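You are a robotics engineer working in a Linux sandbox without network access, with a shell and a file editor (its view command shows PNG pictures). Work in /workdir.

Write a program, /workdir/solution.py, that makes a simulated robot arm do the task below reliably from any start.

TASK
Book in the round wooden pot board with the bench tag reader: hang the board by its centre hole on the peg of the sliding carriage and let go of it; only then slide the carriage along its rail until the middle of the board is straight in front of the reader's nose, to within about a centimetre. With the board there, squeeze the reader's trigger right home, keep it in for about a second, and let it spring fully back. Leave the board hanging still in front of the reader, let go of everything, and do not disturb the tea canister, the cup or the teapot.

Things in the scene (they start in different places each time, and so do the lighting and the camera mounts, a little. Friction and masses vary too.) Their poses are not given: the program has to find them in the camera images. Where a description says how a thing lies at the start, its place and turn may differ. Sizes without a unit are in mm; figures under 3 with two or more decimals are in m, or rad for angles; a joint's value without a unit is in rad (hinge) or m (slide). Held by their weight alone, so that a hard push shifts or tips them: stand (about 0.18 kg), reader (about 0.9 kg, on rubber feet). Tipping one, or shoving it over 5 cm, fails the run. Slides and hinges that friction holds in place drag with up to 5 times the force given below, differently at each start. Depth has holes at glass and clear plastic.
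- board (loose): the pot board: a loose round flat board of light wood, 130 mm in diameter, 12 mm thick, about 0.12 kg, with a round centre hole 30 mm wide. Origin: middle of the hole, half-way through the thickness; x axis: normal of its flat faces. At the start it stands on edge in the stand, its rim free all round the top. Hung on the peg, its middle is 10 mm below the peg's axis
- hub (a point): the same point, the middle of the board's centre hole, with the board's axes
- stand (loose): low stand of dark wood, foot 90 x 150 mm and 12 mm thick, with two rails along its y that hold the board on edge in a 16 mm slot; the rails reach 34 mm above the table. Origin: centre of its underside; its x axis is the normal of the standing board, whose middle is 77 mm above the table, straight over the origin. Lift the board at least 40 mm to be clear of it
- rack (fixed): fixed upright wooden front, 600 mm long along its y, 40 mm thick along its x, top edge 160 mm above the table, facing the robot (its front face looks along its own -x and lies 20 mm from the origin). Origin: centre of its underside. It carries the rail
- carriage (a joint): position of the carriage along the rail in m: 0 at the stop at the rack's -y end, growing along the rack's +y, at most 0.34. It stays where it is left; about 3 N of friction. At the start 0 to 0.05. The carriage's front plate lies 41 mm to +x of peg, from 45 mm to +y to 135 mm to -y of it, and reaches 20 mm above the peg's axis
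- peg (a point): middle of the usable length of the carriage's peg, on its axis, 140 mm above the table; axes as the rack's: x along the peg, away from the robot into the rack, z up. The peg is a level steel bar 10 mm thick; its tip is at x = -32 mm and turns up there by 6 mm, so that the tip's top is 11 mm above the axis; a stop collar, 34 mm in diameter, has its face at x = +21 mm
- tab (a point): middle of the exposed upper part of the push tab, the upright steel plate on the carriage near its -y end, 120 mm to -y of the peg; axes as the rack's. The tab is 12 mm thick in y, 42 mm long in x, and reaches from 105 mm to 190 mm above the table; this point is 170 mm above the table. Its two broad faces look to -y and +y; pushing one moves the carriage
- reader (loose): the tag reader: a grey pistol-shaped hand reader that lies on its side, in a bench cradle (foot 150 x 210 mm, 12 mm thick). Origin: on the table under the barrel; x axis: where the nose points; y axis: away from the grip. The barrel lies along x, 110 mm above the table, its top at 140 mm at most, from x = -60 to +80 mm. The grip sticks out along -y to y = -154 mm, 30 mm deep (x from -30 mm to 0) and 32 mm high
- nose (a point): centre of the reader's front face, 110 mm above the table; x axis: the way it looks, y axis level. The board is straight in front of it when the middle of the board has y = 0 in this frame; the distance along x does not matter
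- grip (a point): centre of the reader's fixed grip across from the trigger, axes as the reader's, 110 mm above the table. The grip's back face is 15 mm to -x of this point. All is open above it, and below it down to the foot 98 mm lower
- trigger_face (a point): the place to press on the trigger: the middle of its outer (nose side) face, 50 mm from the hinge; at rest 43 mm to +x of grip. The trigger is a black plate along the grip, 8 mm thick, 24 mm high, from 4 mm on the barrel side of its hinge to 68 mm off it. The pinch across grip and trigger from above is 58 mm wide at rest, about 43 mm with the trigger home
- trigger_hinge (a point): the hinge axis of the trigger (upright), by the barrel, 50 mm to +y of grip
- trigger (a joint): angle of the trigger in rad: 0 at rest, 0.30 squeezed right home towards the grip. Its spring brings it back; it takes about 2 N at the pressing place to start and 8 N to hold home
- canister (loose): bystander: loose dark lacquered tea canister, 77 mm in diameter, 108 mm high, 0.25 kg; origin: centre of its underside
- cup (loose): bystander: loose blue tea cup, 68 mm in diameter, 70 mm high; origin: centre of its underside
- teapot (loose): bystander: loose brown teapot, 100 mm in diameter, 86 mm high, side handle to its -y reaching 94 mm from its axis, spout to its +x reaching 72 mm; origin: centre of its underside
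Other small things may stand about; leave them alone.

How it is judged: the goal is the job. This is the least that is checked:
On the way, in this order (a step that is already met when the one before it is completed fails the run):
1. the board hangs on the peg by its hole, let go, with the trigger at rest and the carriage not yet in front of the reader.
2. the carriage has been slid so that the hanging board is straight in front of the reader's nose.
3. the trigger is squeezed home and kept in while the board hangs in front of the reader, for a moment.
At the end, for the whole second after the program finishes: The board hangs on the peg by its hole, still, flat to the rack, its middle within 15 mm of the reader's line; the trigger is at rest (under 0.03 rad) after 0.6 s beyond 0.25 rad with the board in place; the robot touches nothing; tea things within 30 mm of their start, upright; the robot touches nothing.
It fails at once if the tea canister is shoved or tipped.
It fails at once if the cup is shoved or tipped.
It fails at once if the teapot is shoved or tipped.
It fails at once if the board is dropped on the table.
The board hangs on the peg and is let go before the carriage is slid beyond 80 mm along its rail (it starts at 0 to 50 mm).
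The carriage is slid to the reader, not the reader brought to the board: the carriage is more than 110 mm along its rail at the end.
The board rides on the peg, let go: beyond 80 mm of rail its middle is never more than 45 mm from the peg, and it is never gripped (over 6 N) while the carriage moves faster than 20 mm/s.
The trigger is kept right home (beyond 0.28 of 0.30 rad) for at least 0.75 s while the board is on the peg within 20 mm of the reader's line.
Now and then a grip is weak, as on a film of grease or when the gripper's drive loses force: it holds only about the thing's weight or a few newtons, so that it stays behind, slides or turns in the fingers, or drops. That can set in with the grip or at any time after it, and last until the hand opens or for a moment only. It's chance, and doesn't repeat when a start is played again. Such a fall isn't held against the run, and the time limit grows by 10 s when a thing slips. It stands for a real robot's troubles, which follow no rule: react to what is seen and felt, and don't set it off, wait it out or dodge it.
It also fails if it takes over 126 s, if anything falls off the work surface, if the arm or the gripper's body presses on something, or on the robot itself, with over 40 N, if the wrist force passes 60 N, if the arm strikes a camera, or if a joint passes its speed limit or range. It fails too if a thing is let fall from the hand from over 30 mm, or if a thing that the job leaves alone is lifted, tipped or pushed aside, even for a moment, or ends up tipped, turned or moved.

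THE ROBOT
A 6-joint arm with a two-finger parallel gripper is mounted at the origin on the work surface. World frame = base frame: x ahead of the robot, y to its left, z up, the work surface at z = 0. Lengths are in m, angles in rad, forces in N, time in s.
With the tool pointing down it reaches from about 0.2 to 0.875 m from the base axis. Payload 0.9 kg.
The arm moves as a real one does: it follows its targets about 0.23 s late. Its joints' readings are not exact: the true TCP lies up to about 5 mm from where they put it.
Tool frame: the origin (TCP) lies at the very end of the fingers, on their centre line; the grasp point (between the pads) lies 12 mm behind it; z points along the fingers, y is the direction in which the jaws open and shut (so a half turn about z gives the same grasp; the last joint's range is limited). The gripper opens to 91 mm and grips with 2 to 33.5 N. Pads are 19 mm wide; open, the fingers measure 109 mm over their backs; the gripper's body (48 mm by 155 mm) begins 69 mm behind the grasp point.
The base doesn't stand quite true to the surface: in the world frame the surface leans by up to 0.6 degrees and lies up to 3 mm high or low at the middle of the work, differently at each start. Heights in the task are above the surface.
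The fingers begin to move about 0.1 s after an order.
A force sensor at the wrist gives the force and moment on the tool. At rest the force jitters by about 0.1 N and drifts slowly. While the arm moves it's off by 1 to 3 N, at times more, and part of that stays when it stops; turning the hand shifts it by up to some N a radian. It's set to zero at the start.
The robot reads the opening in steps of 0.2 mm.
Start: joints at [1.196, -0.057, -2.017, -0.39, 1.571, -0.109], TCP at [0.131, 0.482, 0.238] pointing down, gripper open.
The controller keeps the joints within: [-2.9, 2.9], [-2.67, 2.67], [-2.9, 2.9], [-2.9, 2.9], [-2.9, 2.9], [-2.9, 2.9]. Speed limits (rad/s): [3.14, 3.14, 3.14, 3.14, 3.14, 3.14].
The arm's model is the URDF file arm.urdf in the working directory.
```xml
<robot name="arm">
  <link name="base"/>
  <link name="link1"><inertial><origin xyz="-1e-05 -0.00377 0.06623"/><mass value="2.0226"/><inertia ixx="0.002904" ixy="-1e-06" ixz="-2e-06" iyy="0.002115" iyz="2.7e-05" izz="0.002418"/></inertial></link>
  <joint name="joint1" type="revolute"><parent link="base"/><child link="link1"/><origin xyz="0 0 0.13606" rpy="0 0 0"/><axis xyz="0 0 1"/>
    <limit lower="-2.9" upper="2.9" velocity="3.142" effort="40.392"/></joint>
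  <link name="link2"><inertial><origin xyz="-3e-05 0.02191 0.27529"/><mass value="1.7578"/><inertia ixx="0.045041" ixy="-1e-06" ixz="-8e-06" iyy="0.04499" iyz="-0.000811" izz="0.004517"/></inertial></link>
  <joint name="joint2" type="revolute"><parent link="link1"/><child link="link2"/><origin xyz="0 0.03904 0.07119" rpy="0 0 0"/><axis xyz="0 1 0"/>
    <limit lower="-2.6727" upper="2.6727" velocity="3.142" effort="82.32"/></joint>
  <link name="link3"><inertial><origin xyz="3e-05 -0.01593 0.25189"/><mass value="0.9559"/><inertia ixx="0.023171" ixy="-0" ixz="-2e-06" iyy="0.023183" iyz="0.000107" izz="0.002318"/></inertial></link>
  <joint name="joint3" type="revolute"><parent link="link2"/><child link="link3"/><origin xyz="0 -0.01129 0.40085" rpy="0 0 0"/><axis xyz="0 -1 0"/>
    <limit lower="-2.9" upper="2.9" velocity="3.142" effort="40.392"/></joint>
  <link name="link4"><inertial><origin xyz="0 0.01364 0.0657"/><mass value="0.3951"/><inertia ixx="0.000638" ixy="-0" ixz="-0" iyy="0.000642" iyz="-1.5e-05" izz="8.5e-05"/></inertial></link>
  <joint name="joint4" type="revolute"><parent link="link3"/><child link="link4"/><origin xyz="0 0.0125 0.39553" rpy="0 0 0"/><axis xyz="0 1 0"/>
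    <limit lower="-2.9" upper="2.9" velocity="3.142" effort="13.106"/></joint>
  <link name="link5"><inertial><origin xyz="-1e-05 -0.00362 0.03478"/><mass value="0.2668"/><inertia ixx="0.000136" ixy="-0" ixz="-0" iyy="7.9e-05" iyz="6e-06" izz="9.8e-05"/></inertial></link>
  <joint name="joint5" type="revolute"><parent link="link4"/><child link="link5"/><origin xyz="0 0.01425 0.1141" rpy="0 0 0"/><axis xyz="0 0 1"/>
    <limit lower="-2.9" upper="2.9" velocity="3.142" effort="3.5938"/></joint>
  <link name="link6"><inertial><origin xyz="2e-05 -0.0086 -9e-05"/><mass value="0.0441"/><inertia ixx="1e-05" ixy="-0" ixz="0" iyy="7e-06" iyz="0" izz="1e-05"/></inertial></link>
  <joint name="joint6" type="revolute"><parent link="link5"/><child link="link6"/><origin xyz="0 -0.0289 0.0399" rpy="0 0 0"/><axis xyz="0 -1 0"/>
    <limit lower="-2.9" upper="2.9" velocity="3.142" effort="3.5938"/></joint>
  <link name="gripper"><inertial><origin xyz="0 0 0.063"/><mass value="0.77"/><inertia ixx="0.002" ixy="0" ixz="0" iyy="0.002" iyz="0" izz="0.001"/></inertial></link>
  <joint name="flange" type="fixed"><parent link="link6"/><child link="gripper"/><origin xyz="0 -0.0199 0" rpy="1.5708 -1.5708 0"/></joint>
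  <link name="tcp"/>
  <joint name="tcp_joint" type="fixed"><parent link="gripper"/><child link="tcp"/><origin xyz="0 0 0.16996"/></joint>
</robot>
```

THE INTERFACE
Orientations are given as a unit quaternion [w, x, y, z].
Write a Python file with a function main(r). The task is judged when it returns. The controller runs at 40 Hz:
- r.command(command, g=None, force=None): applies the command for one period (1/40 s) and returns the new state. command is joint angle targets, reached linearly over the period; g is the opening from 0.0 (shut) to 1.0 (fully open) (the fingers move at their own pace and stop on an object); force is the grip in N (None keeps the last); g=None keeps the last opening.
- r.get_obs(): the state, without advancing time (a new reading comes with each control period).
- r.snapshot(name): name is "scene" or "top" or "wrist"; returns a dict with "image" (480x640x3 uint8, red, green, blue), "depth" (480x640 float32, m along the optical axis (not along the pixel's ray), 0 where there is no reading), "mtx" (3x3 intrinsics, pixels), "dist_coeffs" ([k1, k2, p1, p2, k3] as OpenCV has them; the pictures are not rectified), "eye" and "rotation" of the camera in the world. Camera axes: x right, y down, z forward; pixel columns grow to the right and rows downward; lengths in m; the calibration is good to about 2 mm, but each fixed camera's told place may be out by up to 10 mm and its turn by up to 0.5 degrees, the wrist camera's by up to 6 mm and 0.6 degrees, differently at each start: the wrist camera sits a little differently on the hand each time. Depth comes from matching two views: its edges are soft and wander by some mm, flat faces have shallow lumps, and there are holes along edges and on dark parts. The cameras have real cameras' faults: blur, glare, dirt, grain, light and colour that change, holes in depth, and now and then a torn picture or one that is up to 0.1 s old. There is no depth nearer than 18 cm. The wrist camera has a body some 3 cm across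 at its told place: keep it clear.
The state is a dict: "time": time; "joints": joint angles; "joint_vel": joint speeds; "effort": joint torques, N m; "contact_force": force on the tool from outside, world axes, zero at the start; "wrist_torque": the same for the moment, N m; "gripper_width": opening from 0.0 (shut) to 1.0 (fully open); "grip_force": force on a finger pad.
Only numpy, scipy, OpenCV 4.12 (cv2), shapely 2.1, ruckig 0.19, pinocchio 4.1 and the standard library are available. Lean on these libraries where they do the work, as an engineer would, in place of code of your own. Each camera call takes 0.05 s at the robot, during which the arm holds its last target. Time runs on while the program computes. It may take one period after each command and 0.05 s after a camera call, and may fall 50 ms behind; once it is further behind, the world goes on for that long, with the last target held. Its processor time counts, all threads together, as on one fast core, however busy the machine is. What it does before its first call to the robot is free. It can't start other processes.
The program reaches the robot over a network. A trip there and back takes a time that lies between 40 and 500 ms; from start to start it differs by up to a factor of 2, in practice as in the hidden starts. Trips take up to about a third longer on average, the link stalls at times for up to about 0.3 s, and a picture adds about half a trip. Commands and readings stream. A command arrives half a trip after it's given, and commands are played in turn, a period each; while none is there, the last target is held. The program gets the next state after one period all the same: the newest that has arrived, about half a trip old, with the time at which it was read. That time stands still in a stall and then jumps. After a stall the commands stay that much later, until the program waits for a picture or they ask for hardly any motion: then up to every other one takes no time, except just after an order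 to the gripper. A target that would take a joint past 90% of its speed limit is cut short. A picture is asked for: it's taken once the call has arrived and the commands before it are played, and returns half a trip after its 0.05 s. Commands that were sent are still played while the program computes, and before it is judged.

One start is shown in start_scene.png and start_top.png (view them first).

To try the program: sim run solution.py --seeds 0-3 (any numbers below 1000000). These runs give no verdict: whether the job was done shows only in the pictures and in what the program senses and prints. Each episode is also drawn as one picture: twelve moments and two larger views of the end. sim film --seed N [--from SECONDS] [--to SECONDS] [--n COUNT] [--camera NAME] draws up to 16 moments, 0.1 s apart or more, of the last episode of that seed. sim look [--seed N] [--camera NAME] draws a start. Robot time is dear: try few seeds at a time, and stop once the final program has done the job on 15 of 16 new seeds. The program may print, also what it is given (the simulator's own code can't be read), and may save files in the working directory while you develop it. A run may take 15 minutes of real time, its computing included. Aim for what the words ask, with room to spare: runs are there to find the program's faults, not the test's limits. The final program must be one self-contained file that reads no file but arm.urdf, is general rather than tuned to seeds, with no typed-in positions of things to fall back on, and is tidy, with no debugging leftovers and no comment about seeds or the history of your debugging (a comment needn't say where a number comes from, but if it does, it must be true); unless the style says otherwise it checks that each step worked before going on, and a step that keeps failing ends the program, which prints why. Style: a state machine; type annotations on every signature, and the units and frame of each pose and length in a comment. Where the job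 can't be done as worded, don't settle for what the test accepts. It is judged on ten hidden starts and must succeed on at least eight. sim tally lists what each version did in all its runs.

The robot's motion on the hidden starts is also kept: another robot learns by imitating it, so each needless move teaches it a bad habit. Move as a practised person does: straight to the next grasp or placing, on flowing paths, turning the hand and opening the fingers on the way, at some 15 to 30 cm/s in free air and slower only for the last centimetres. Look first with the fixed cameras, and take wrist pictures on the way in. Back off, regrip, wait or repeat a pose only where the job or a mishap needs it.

```bash
cd /workdir; ls -la; sim --help; cat arm.urdf | head -5; nproc; python3 -V
```

View /workdir/start_scene.png

View /workdir/start_top.png

```text
total 836
drwxr-xr-x  3 agent agent   4096 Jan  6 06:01 .
drwxr-xr-x 23 root  root    4096 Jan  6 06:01 ..
-rw-r--r--  1 agent agent   3027 Jan  1  1970 arm.urdf
drwxr-xr-x  2 agent agent   4096 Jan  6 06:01 pics
-rw-r--r--  1 agent agent 362655 Jan  1  1970 start_scene.png
-rw-r--r--  1 agent agent 471448 Jan  1  1970 start_top.png
usage: sim [-h] {run,look,film,tally} ...

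positional arguments:
  {run,look,film,tally}

options:
  -h, --help            show this help message and exit
<robot name="arm">
  <link name="base"/>
  <link name="link1"><inertial><origin xyz="-1e-05 -0.00377 0.06623"/><mass value="2.0226"/><inertia ixx="0.002904" ixy="-1e-06" ixz="-2e-06" iyy="0.002115" iyz="2.7e-05" izz="0.002418"/></inertial></link>
  <joint name="joint1" type="revolute"><parent link="base"/><child link="link1"/><origin xyz="0 0 0.13606" rpy="0 0 0"/><axis xyz="0 0 1"/>
    <limit lower="-2.9" upper="2.9" velocity="3.142" effort="40.392"/></joint>
4
Python 3.13.15
```

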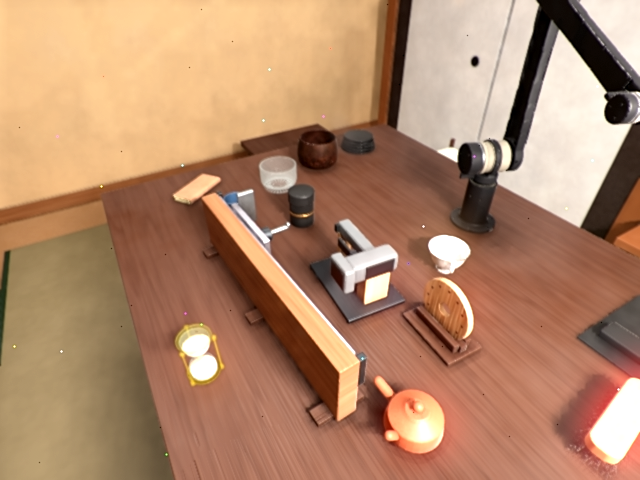

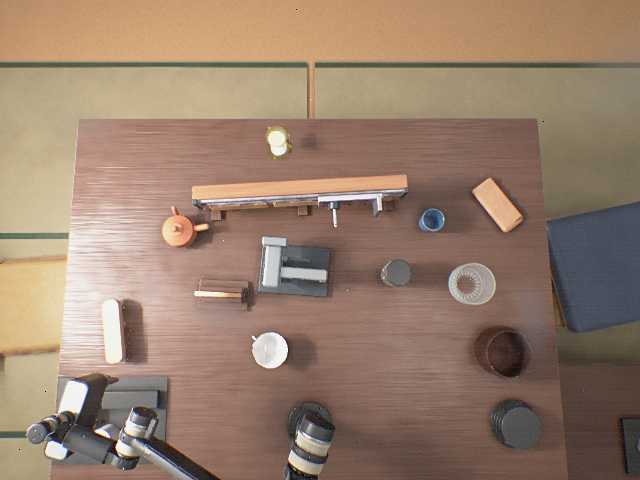

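```bash
cd /workdir; sim run --help; sim look --help; sim film --help; sim tally; ls pics; cat arm.urdf | tail -12; pip list 2>/dev/null
```

```text
usage: sim run [-h] [--seeds SEEDS] [--film] program

positional arguments:
  program

options:
  -h, --help     show this help message and exit
  --seeds SEEDS
  --film
usage: sim look [-h] [--seed SEED] [--camera CAMERA]

options:
  -h, --help       show this help message and exit
  --seed SEED
  --camera CAMERA
usage: sim film [-h] [--seed SEED] [--from START] [--to STOP] [--n N]
                [--camera CAMERA]

options:
  -h, --help       show this help message and exit
  --seed SEED
  --from START
  --to STOP
  --n N
  --camera CAMERA
no runs yet
    <limit lower="-2.9" upper="2.9" velocity="3.142" effort="13.106"/></joint>
  <link name="link5"><inertial><origin xyz="-1e-05 -0.00362 0.03478"/><mass value="0.2668"/><inertia ixx="0.000136" ixy="-0" ixz="-0" iyy="7.9e-05" iyz="6e-06" izz="9.8e-05"/></inertial></link>
  <joint name="joint5" type="revolute"><parent link="link4"/><child link="link5"/><origin xyz="0 0.01425 0.1141" rpy="0 0 0"/><axis xyz="0 0 1"/>
    <limit lower="-2.9" upper="2.9" velocity="3.142" effort="3.5938"/></joint>
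  <link name="link6"><inertial><origin xyz="2e-05 -0.0086 -9e-05"/><mass value="0.0441"/><inertia ixx="1e-05" ixy="-0" ixz="0" iyy="7e-06" iyz="0" izz="1e-05"/></inertial></link>
  <joint name="joint6" type="revolute"><parent link="link5"/><child link="link6"/><origin xyz="0 -0.0289 0.0399" rpy="0 0 0"/><axis xyz="0 -1 0"/>
    <limit lower="-2.9" upper="2.9" velocity="3.142" effort="3.5938"/></joint>
  <link name="gripper"><inertial><origin xyz="0 0 0.063"/><mass value="0.77"/><inertia ixx="0.002" ixy="0" ixz="0" iyy="0.002" iyz="0" izz="0.001"/></inertial></link>
  <joint name="flange" type="fixed"><parent link="link6"/><child link="gripper"/><origin xyz="0 -0.0199 0" rpy="1.5708 -1.5708 0"/></joint>
  <link name="tcp"/>
  <joint name="tcp_joint" type="fixed"><parent link="gripper"/><child link="tcp"/><origin xyz="0 0 0.16996"/></joint>
</robot>
```

```bash
cd /workdir; for s in 1 2 3 4 5 6; do sim look --seed $s --camera top; done; sim look --seed 1 --camera wrist;  sim look --seed 1 --camera scene; ls pics; python3 -c "import matplotlib"
```

```text
picture: /workdir/pics/look_1.png
picture: /workdir/pics/look_2.png
picture: /workdir/pics/look_3.png
picture: /workdir/pics/look_4.png
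picture: /workdir/pics/look_5.png
picture: /workdir/pics/look_6.png
picture: /workdir/pics/look_7.png
picture: /workdir/pics/look_8.png
look_1.png
look_2.png
look_3.png
look_4.png
look_5.png
look_6.png
look_7.png
look_8.png
Traceback (most recent call last):
  File "<string>", line 1, in <module>
    import matplotlib
ModuleNotFoundError: No module named 'matplotlib'
```

```bash
cd /workdir; python3 -c "
import cv2,numpy as np
im=[cv2.imread(f'pics/look_{i}.png') for i in range(1,9)]
print([i.shape for i in im])
cv2.imwrite('m.png',np.vstack([np.hstack(im[0:3]),np.hstack(im[3:6])]))
cv2.imwrite('m2.png',np.hstack(im[6:8]))"
```

View /workdir/m.png

View /workdir/m2.png

```text
[(480, 640, 3), (480, 640, 3), (480, 640, 3), (480, 640, 3), (480, 640, 3), (480, 640, 3), (480, 640, 3), (480, 640, 3)]
```

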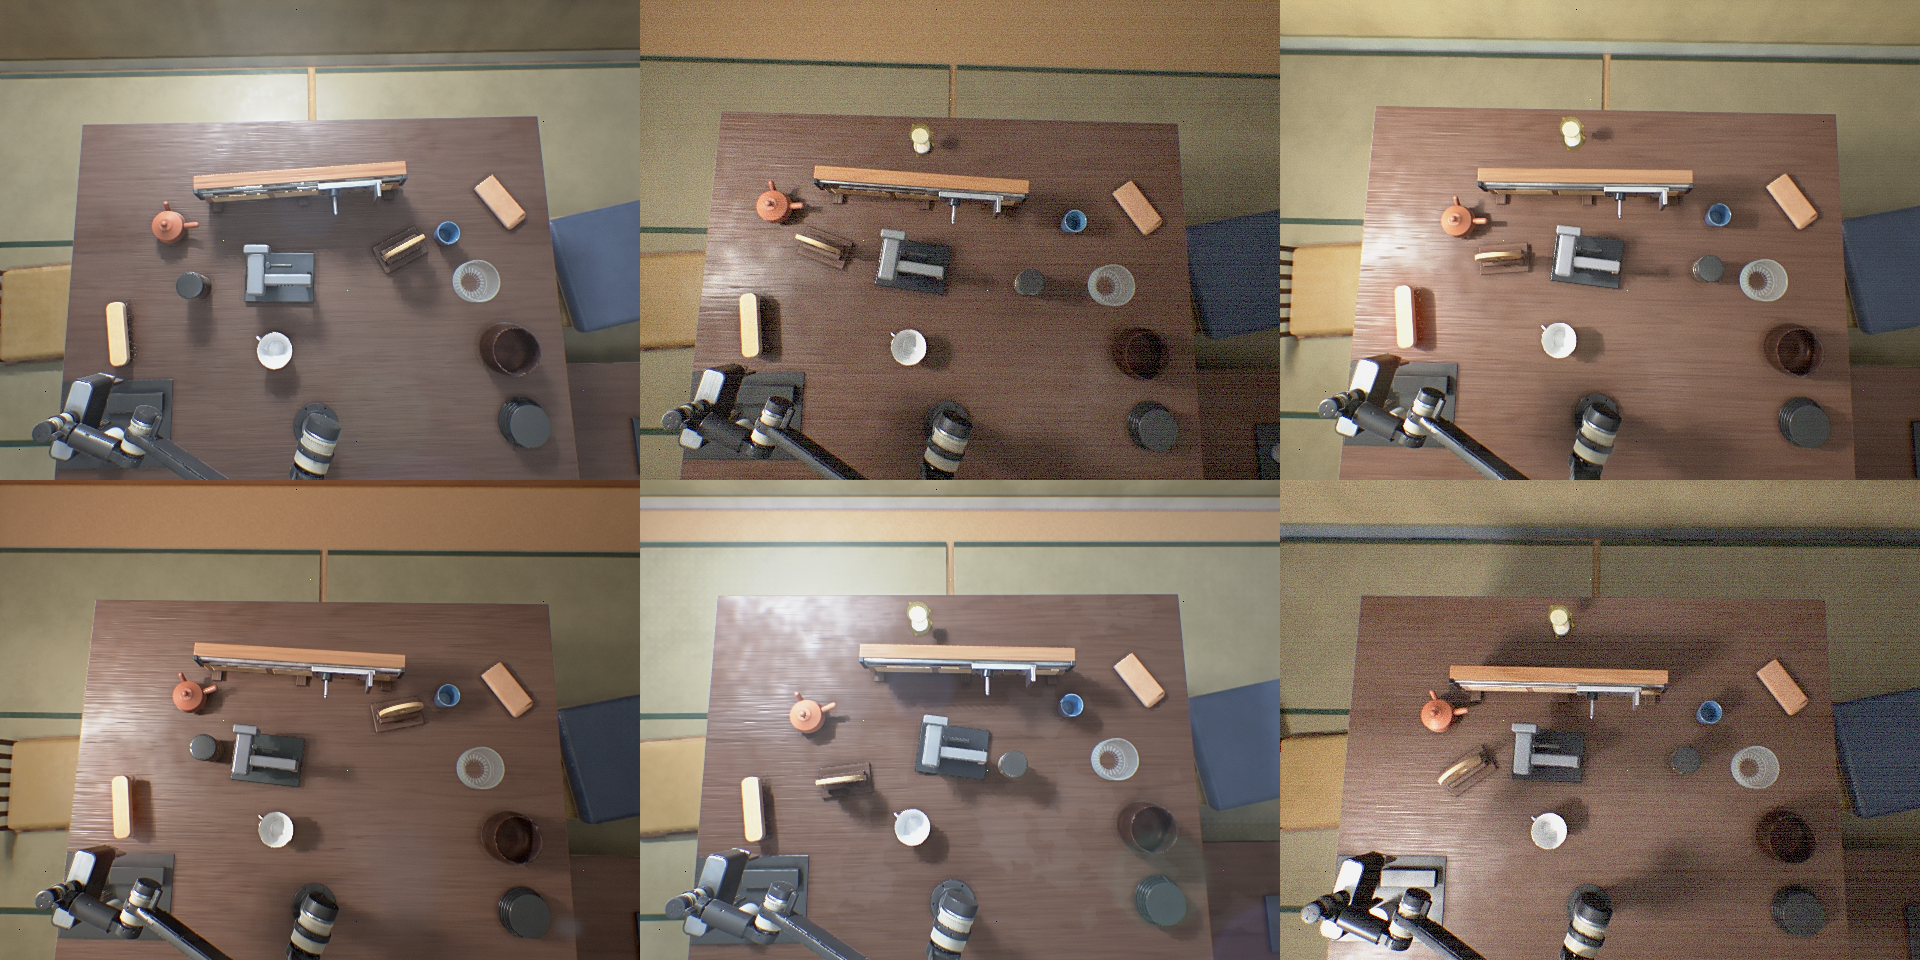

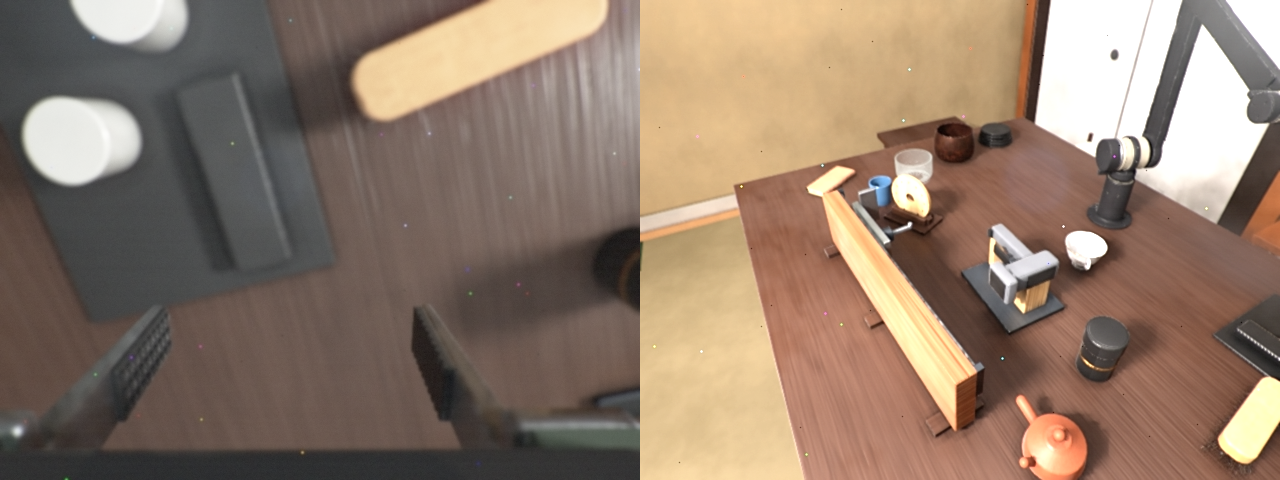

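```bash
cd /workdir; mkdir -p data; cat > grab.py <<'E'
import pickle,time,os,glob
import numpy as np
def main(r):
    o=r.get_obs(); d={'obs':o}
    for n in ['top','scene','wrist','top','scene']:
        s=r.snapshot(n); d.setdefault(n,[]).append(s); print(n,r.get_obs()['time'],np.round(s['eye'],3))
    print(o)
    k=len(glob.glob('data/s*.pkl'))
    pickle.dump(d,open(f'data/s{time.time_ns()}.pkl','wb'))
    for n in ['top','scene','wrist']: print(n,d[n][0]['mtx'],d[n][0]['dist_coeffs'],d[n][0]['rotation'])
E
time sim run grab.py --seeds 0-1; ls data
```

```text
seed 0: ran (3.44 s)
  peaks (forces smoothed over 0.04 s; joint_speed as a share of its limit): {'wrist_N': 0.01, 'joint_speed': 0.0}
  printed:
    top 0.2667 [ 0.355 -0.032  1.253]
    scene 0.7417 [0.858 0.607 0.711]
    wrist 1.1667 [0.156 0.553 0.388]
    top 1.6083 [ 0.355 -0.032  1.253]
    scene 2.025 [0.858 0.607 0.711]
    {'time': 0.0, 'joints': array([ 1.19665471, -0.05489186, -2.01743659, -0.38685057,  1.57364363,
           -0.10923399]), 'joint_vel': array([ 0.0007675 , -0.00041102, -0.0011473 , -0.00071773, -0.00178315,
           -0.0001146 ]), 'effort': array([ 5.88278908e-03, -8.45899568e+00,  1.03468466e+01, -1.98832759e+00,
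           -9.26619220e-03,  8.32189258e-03]), 'contact_force': array([0., 0., 0.]), 'wrist_torque': array([-3.91307834e-05, -5.50582624e-04,  3.33053155e-04]), 'grip_force': 0.0, 'gripper_width': 0.9991555165606494}
    top [[412.18   0.   319.5 ]
     [  0.   412.18 239.5 ]
     [  0.     0.     1.  ]] [-0.  0.  0.  0.  0.] [ 0.05546958 -0.70131566  0.70869683 -0.05318157]
    scene [[392.58   0.   317.79]
     [  0.   392.03 239.69]
     [  0.     0.     1.  ]] [-0.05533  0.06123 -0.00026  0.00124 -0.02078] [-0.1104951   0.22103465  0.87887008 -0.40807095]
    wrist [[432.4   0.  320.5]
     [  0.  432.2 239.9]
     [  0.    0.    1. ]] [-0.028   0.0185  0.      0.      0.    ] [ 0.14086953  0.98117205 -0.13055209 -0.02033078]
seed 1: ran (3.52 s)
  peaks (forces smoothed over 0.04 s; joint_speed as a share of its limit): {'wrist_N': 0.01, 'joint_speed': 0.0}
  printed:
    top 0.2917 [ 0.343 -0.012  1.269]
    scene 0.7583 [0.868 0.591 0.66 ]
    wrist 1.2167 [0.156 0.553 0.388]
    top 1.65 [ 0.343 -0.012  1.269]
    scene 2.0917 [0.868 0.591 0.66 ]
    {'time': 0.0, 'joints': array([ 1.19714493, -0.05489024, -2.01744268, -0.38683943,  1.57381605,
           -0.10944781]), 'joint_vel': array([-0.00036583,  0.00037509, -0.00135512,  0.00011297,  0.00163606,
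            0.0007855 ]), 'effort': array([-0.06558303, -8.40294502, 10.39357071, -1.99076336, -0.01417702,
            0.01934857]), 'contact_force': array([0., 0., 0.]), 'wrist_torque': array([0.00638157, 0.00425413, 0.00240464]), 'grip_force': 0.0, 'gripper_width': 0.9991555165606494}
    top [[412.18   0.   319.5 ]
     [  0.   412.18 239.5 ]
     [  0.     0.     1.  ]] [-0.  0.  0.  0.  0.] [ 0.05621485 -0.69779556  0.71210871 -0.05312654]
    scene [[392.58   0.   317.79]
     [  0.   392.03 239.69]
     [  0.     0.     1.  ]] [-0.05533  0.06123 -0.00026  0.00124 -0.02078] [-0.11683696  0.23000664  0.87246481 -0.4150316 ]
    wrist [[432.4   0.  320.5]
     [  0.  432.2 239.9]
     [  0.    0.    1. ]] [-0.028   0.0185  0.      0.      0.    ] [ 0.14086347  0.98122012 -0.13019148 -0.02036541]
2 run
s1799215370735007335.pkl
s1799215373612850094.pkl

real	0m15.764s
user	0m0.022s
sys	0m0.017s
```

```bash
cd /workdir; sim run grab.py --seeds 2-9 | grep -E "seed|^    (top|scene) [0-9]" | awk 'NR%5==1||NR%5==2||NR%5==3'; cd data; i=0; for f in $(ls s1*.pkl); do mv $f start$i.pkl; i=$((i+1)); done; cd ..
cat > util.py <<'E'
import pickle,numpy as np,cv2
from scipy.spatial.transform import Rotation as Rot
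def R_of(q): return Rot.from_quat([q[1],q[2],q[3],q[0]]).as_matrix()
def cloud(s):
    h,w=s['depth'].shape
    uv=np.stack(np.meshgrid(np.arange(w),np.arange(h)),-1).reshape(-1,1,2).astype(np.float32)
    n=cv2.undistortPoints(uv,np.array(s['mtx']),np.array(s['dist_coeffs'])).reshape(h,w,2)
    p=np.dstack([n,np.ones((h,w))])*s['depth'][...,None]
    return p@R_of(s['rotation']).T+s['eye'], s['depth']>0
def cmap(z,lo,hi,ok):
    im=cv2.applyColorMap(np.clip((z-lo)/(hi-lo)*255,0,255).astype(np.uint8),cv2.COLORMAP_TURBO); im[~ok]=0; return im
E
python3 -c "
from util import *
rows=[]
for i in [0,1]:
  d=pickle.load(open(f'data/start{i}.pkl','rb'))
  r=[]
  for n,(a,b,c,e) in [('top',(140,340,150,470)),('scene',(150,450,160,640))]:
    s=d[n][0];P,ok=cloud(s)
    for im in (s['image'][...,::-1],cmap(P[...,2],-.01,.2,ok)):
      r.append(cv2.resize(im[a:b,c:e],(960,600),interpolation=cv2.INTER_NEAREST))
  cv2.imwrite(f'm{i}.png',np.vstack([np.hstack(r[:2]),np.hstack(r[2:])]))
"
```

View /workdir/m0.png

View /workdir/m1.png

```text
seed 2: ran (3.31 s, 0.12 s of it while the program computed)
    top 0.3917 [ 0.345 -0.006  1.277]
    scene 0.7667 [0.875 0.615 0.692]
seed 3: ran (4.13 s, 0.1 s of it while the program computed)
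    top 0.4667 [ 0.347 -0.018  1.274]
    scene 1.0083 [0.87  0.603 0.692]
seed 4: ran (3.16 s, 0.05 s of it while the program computed)
    top 0.2917 [ 0.341 -0.024  1.274]
    scene 0.6833 [0.878 0.63  0.692]
seed 5: ran (3.63 s, 0.09 s of it while the program computed)
    top 0.4 [ 0.344 -0.013  1.258]
    scene 0.8667 [0.866 0.595 0.694]
seed 6: ran (3.28 s)
    top 0.2833 [ 0.378 -0.029  1.267]
    scene 0.675 [0.866 0.607 0.698]
seed 7: ran (3.54 s)
    top 0.3083 [ 0.322 -0.034  1.253]
    scene 0.7667 [0.848 0.591 0.672]
seed 8: ran (4.03 s)
    top 0.375 [ 0.37  -0.006  1.267]
    scene 0.875 [0.896 0.613 0.661]
seed 9: ran (3.34 s)
    top 0.3 [ 0.356 -0.008  1.275]
    scene 0.675 [0.868 0.622 0.671]
```

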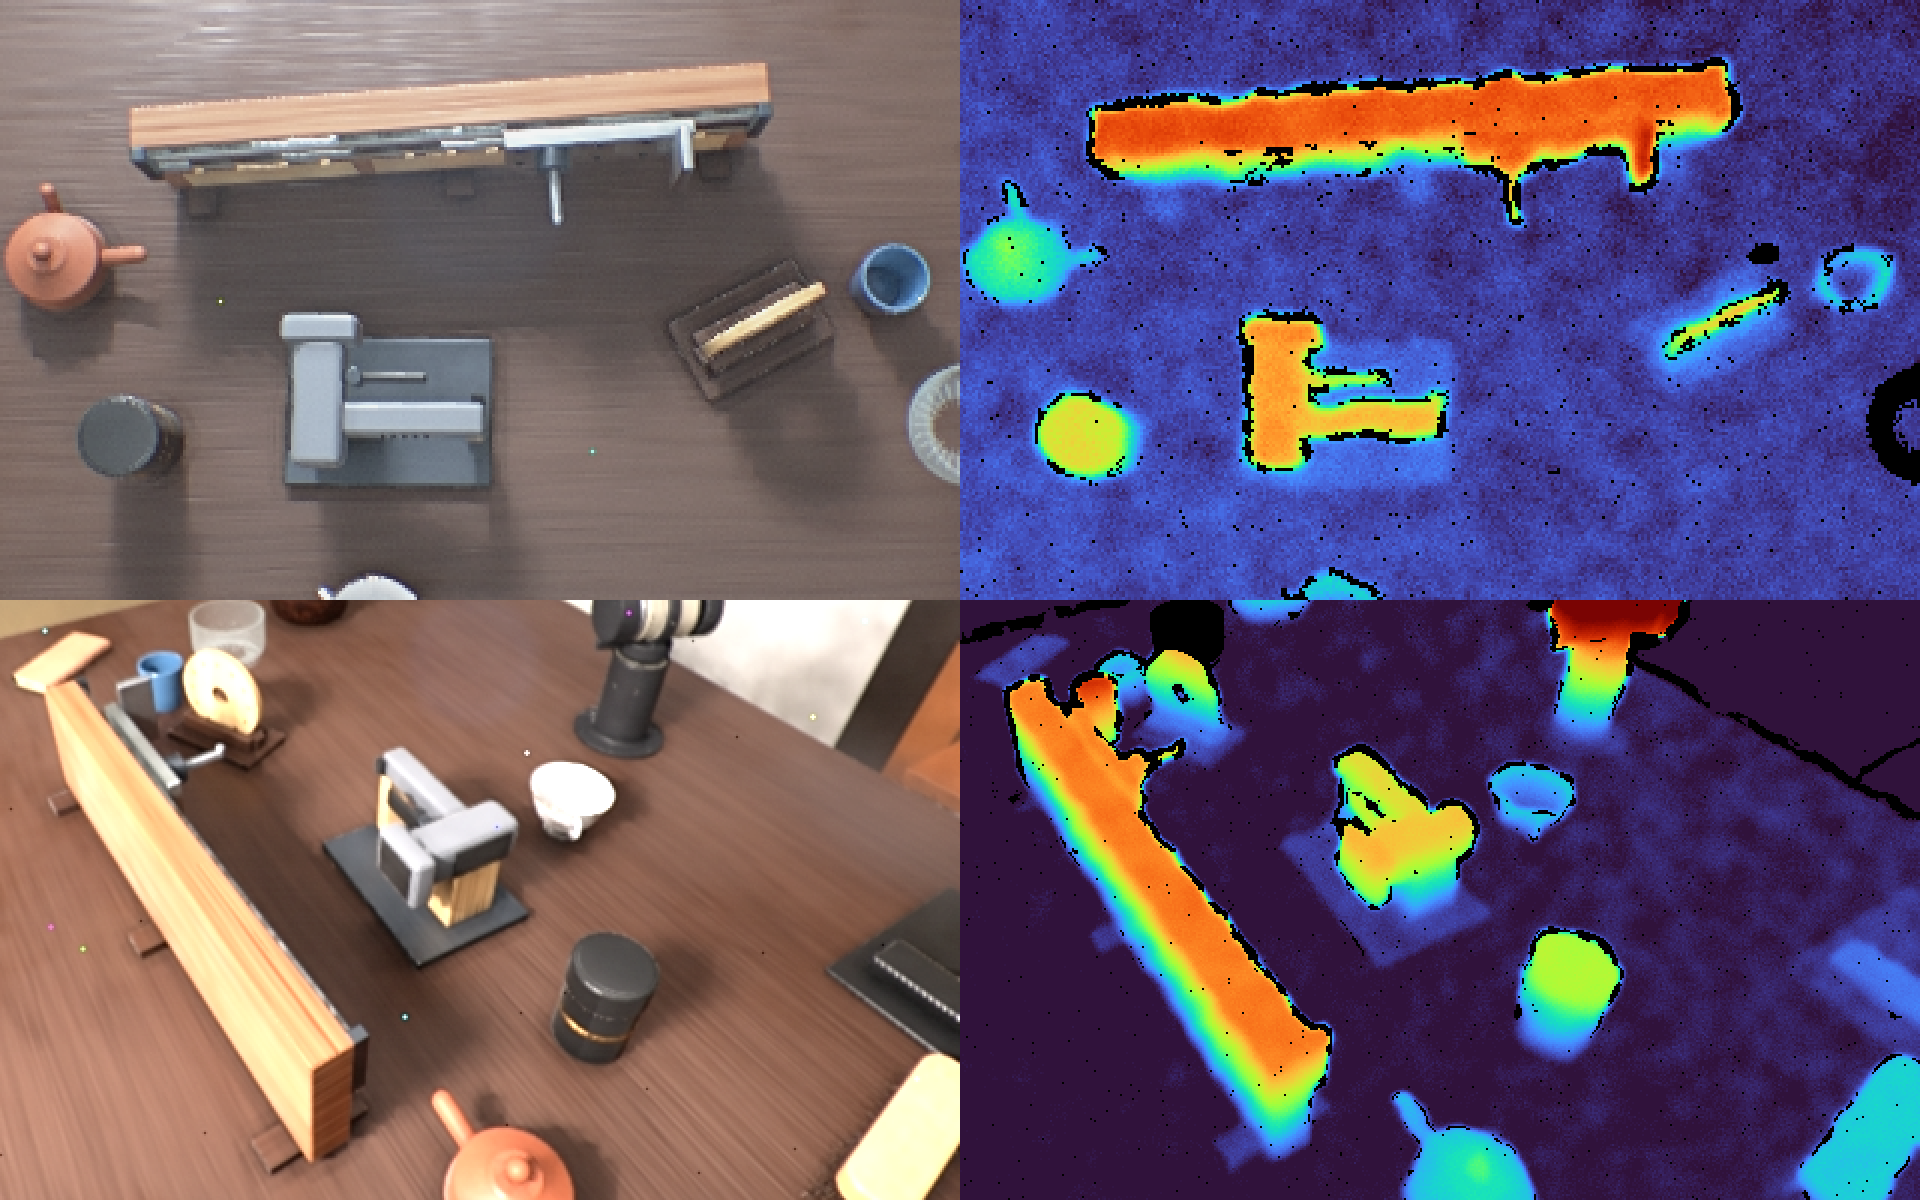

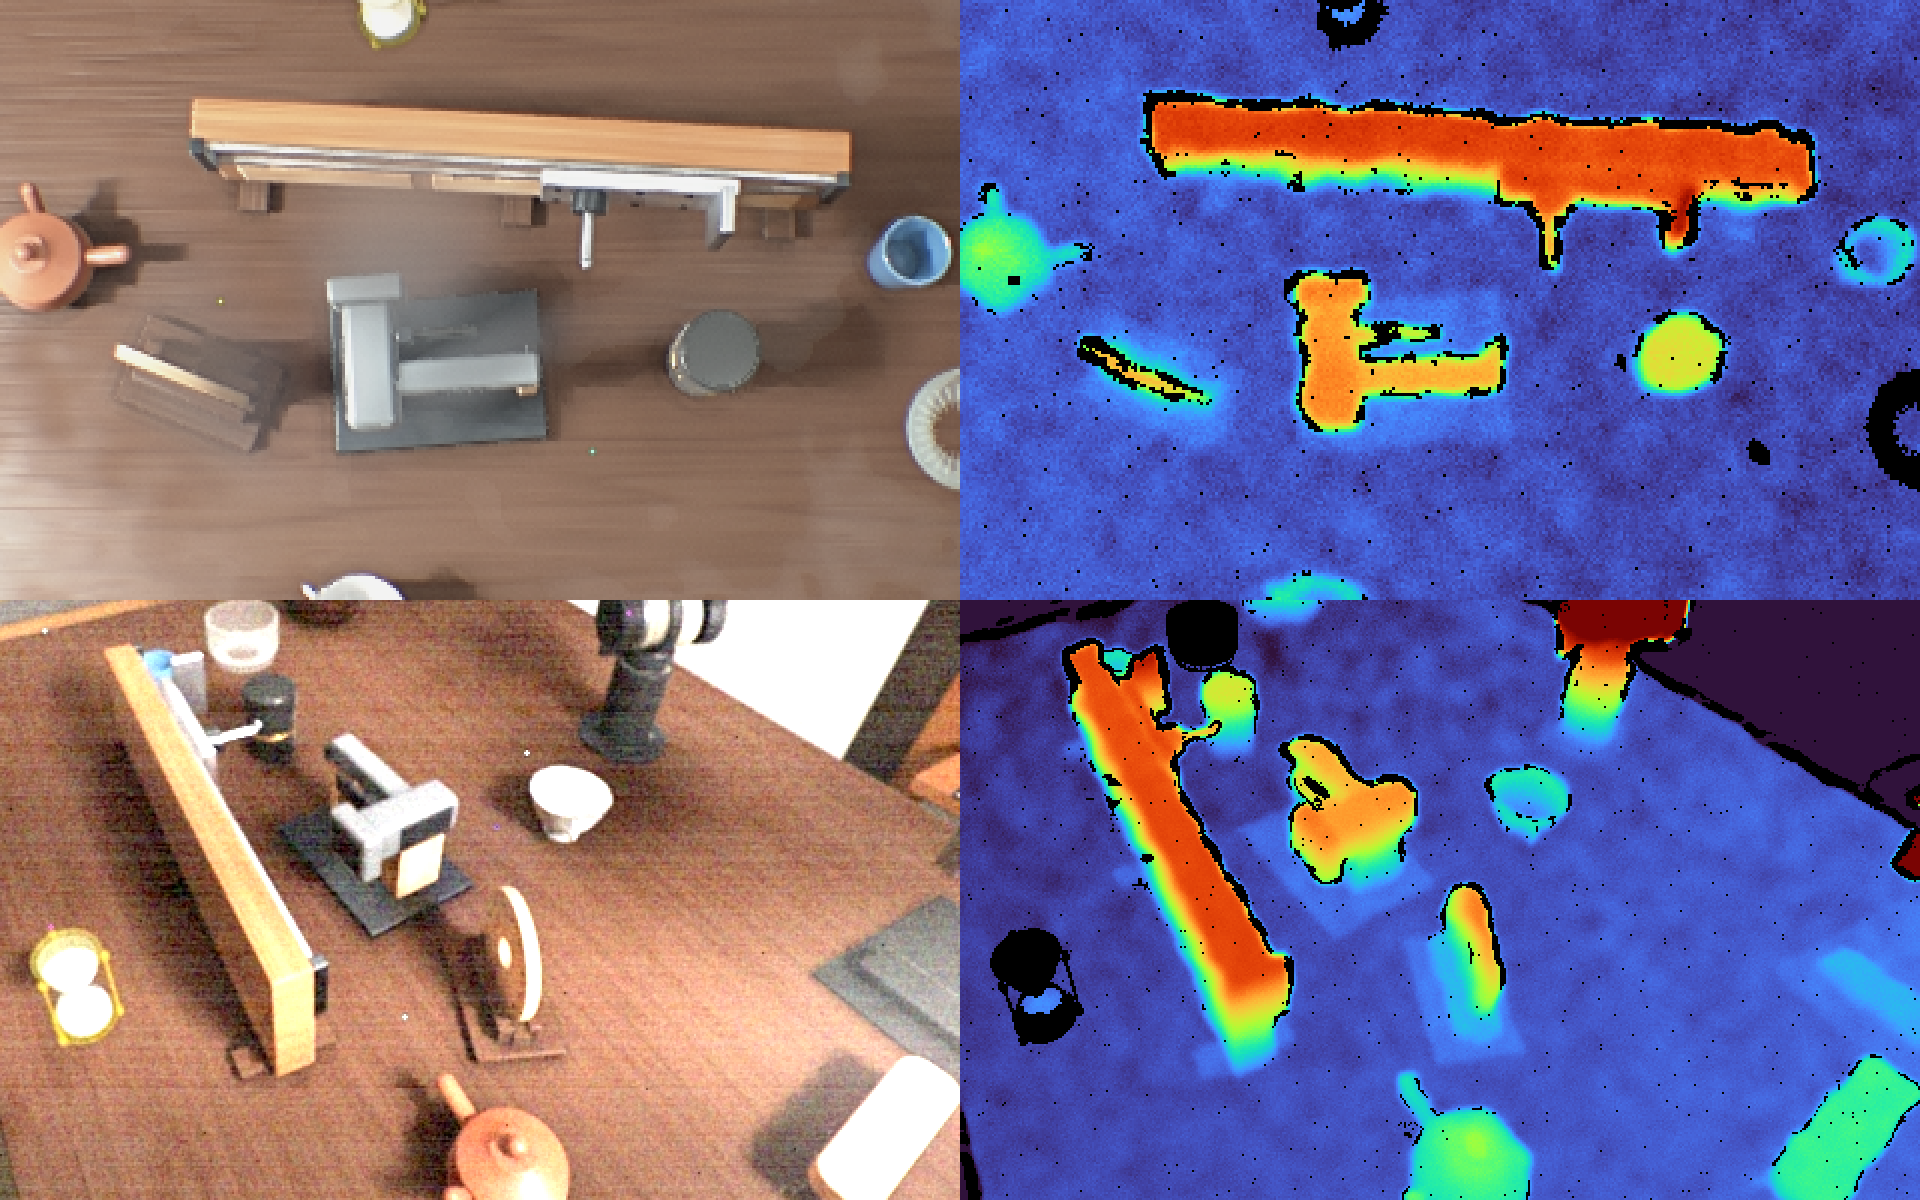

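```bash
cd /workdir; cat > t1.py <<'E'
from util import *
import pinocchio as pin
m=pin.buildModelFromUrdf('arm.urdf');dd=m.createData();fid=m.getFrameId('tcp')
def plane(P):
    A=np.c_[P[:,:2]-[.45,0],np.ones(len(P))];w=np.abs(P[:,2]-np.median(P[:,2]))<.02
    for t in (.01,.006,.005,.005):
        c=np.linalg.lstsq(A[w],P[w,2],rcond=None)[0];r=P[:,2]-A@c;w=np.abs(r)<t
    return c,r[w].std()
ims=[]
for i in range(10):
    d=pickle.load(open(f'data/start{i}.pkl','rb'));out=[]
    for n in ['top','scene','wrist']:
      for s in d[n]:
        P,ok=cloud(s);k=ok&(P[...,0]>.1)&(P[...,0]<.8)&(abs(P[...,1])<.65)&(abs(P[...,2])<.04)
        c,sd=plane(P[k]);out.append(f"{n[0]} {np.degrees(c[0]):5.2f} {np.degrees(c[1]):5.2f} {c[2]*1e3:5.1f} sd{sd*1e3:3.1f}")
    print(i,np.round(d['top'][0]['eye'],3),' | '.join(out))
    pin.framesForwardKinematics(m,dd,d['obs']['joints']);T=dd.oMf[fid];s=d['wrist'][0]
    print('   cam in tool',np.round(T.rotation.T@(s['eye']-T.translation),4),np.round(Rot.from_matrix(T.rotation.T@R_of(s['rotation'])).as_rotvec(),4))
    ims.append(s['image'][280:,:,::-1])
print(T, T.rotation.T@R_of(s['rotation']))
cv2.imwrite('m.png',np.vstack([np.hstack(ims[i:i+2]) for i in range(0,10,2)]))
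E
python3 t1.py
```

View /workdir/m.png

```text
0 [ 0.343 -0.012  1.269] t -0.66  0.35   3.9 sd2.5 | t -0.68  0.37   3.9 sd2.5 | s -0.43  0.19 -10.1 sd2.0 | s -0.43  0.21 -10.3 sd2.0 | w -1.13  0.52   0.1 sd1.6
   cam in tool [ 0.0739  0.0059 -0.1511] [-0.2208 -0.2204  1.5596]
1 [ 0.355 -0.032  1.253] t -0.15  0.43   8.3 sd2.5 | t -0.11  0.43   8.2 sd2.5 | s -0.37  0.64   5.7 sd2.0 | s -0.38  0.66   5.5 sd2.0 | w -1.00  0.99   0.1 sd1.7
   cam in tool [ 0.0739  0.0059 -0.1511] [-0.2208 -0.2204  1.5596]
2 [ 0.341 -0.024  1.274] t -0.45 -0.08  -1.4 sd2.5 | t -0.48 -0.11  -1.3 sd2.5 | s -0.62 -0.06   9.8 sd2.0 | s -0.62 -0.07  10.0 sd2.0 | w -0.99  0.45  -2.4 sd1.7
   cam in tool [ 0.0739  0.0059 -0.1511] [-0.2208 -0.2204  1.5596]
3 [ 0.344 -0.013  1.258] t -0.04  0.49  -4.8 sd2.5 | t -0.05  0.50  -4.8 sd2.5 | s -0.28  0.27   1.5 sd2.0 | s -0.27  0.29   1.3 sd2.0 | w -0.53  1.30  -6.6 sd1.8
   cam in tool [ 0.0739  0.0059 -0.1511] [-0.2208 -0.2204  1.5596]
4 [ 0.345 -0.006  1.277] t  0.30  0.47   6.7 sd2.5 | t  0.31  0.48   6.5 sd2.5 | s  0.11  0.88 -11.2 sd2.0 | s  0.12  0.88 -11.2 sd2.0 | w -0.13  0.98  -2.8 sd1.7
   cam in tool [ 0.0739  0.0059 -0.1512] [-0.2208 -0.2204  1.5596]
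5 [ 0.347 -0.018  1.274] t  0.45 -0.13  -0.3 sd2.5 | t  0.46 -0.15  -0.4 sd2.5 | s  0.68  0.01  -3.5 sd2.0 | s  0.66  0.02  -3.6 sd2.0 | w -0.19  0.73  -1.9 sd1.6
   cam in tool [ 0.0739  0.0059 -0.1511] [-0.2208 -0.2204  1.5596]
6 [ 0.378 -0.029  1.267] t -0.33 -0.26   5.7 sd2.5 | t -0.35 -0.27   5.7 sd2.5 | s -0.22  0.16   5.4 sd2.0 | s -0.21  0.17   5.3 sd2.0 | w -1.18  0.58   6.2 sd1.7
   cam in tool [ 0.0739  0.0059 -0.1511] [-0.2208 -0.2204  1.5596]
7 [ 0.322 -0.034  1.253] t  0.61  0.41  -5.4 sd2.5 | t  0.56  0.43  -5.4 sd2.5 | s -0.04  0.63   3.2 sd1.9 | s  0.02  0.60   3.3 sd1.9 | w -0.24  0.79   1.2 sd1.7
   cam in tool [ 0.0739  0.0059 -0.1511] [-0.2208 -0.2204  1.5596]
8 [ 0.37  -0.006  1.267] t -0.25 -0.09   1.9 sd2.5 | t -0.25 -0.08   2.0 sd2.5 | s  0.07 -0.40   3.1 sd2.0 | s  0.02 -0.40   3.2 sd2.0 | w -0.45  0.42   4.4 sd1.8
   cam in tool [ 0.0739  0.0059 -0.1512] [-0.2208 -0.2204  1.5596]
9 [ 0.356 -0.008  1.275] t -0.27 -0.25   5.4 sd2.5 | t -0.29 -0.24   5.3 sd2.5 | s -0.24  0.15  -7.0 sd2.0 | s -0.25  0.17  -7.3 sd2.0 | w -0.73  0.81  -2.3 sd1.7
   cam in tool [ 0.0739  0.0059 -0.1511] [-0.2208 -0.2204  1.5596]
  R =
   0.261244    0.965262  -0.0045896
   0.965262    -0.26126 -0.00347963
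-0.00455784 -0.00352113   -0.999983
  p = 0.129885 0.482369  0.23697
 [[-8.10513251e-05 -9.60765032e-01 -2.77363563e-01]
 [ 9.99999966e-01 -1.46599009e-04  2.15586641e-04]
 [-2.47789329e-04 -2.77363536e-01  9.60765012e-01]]
```

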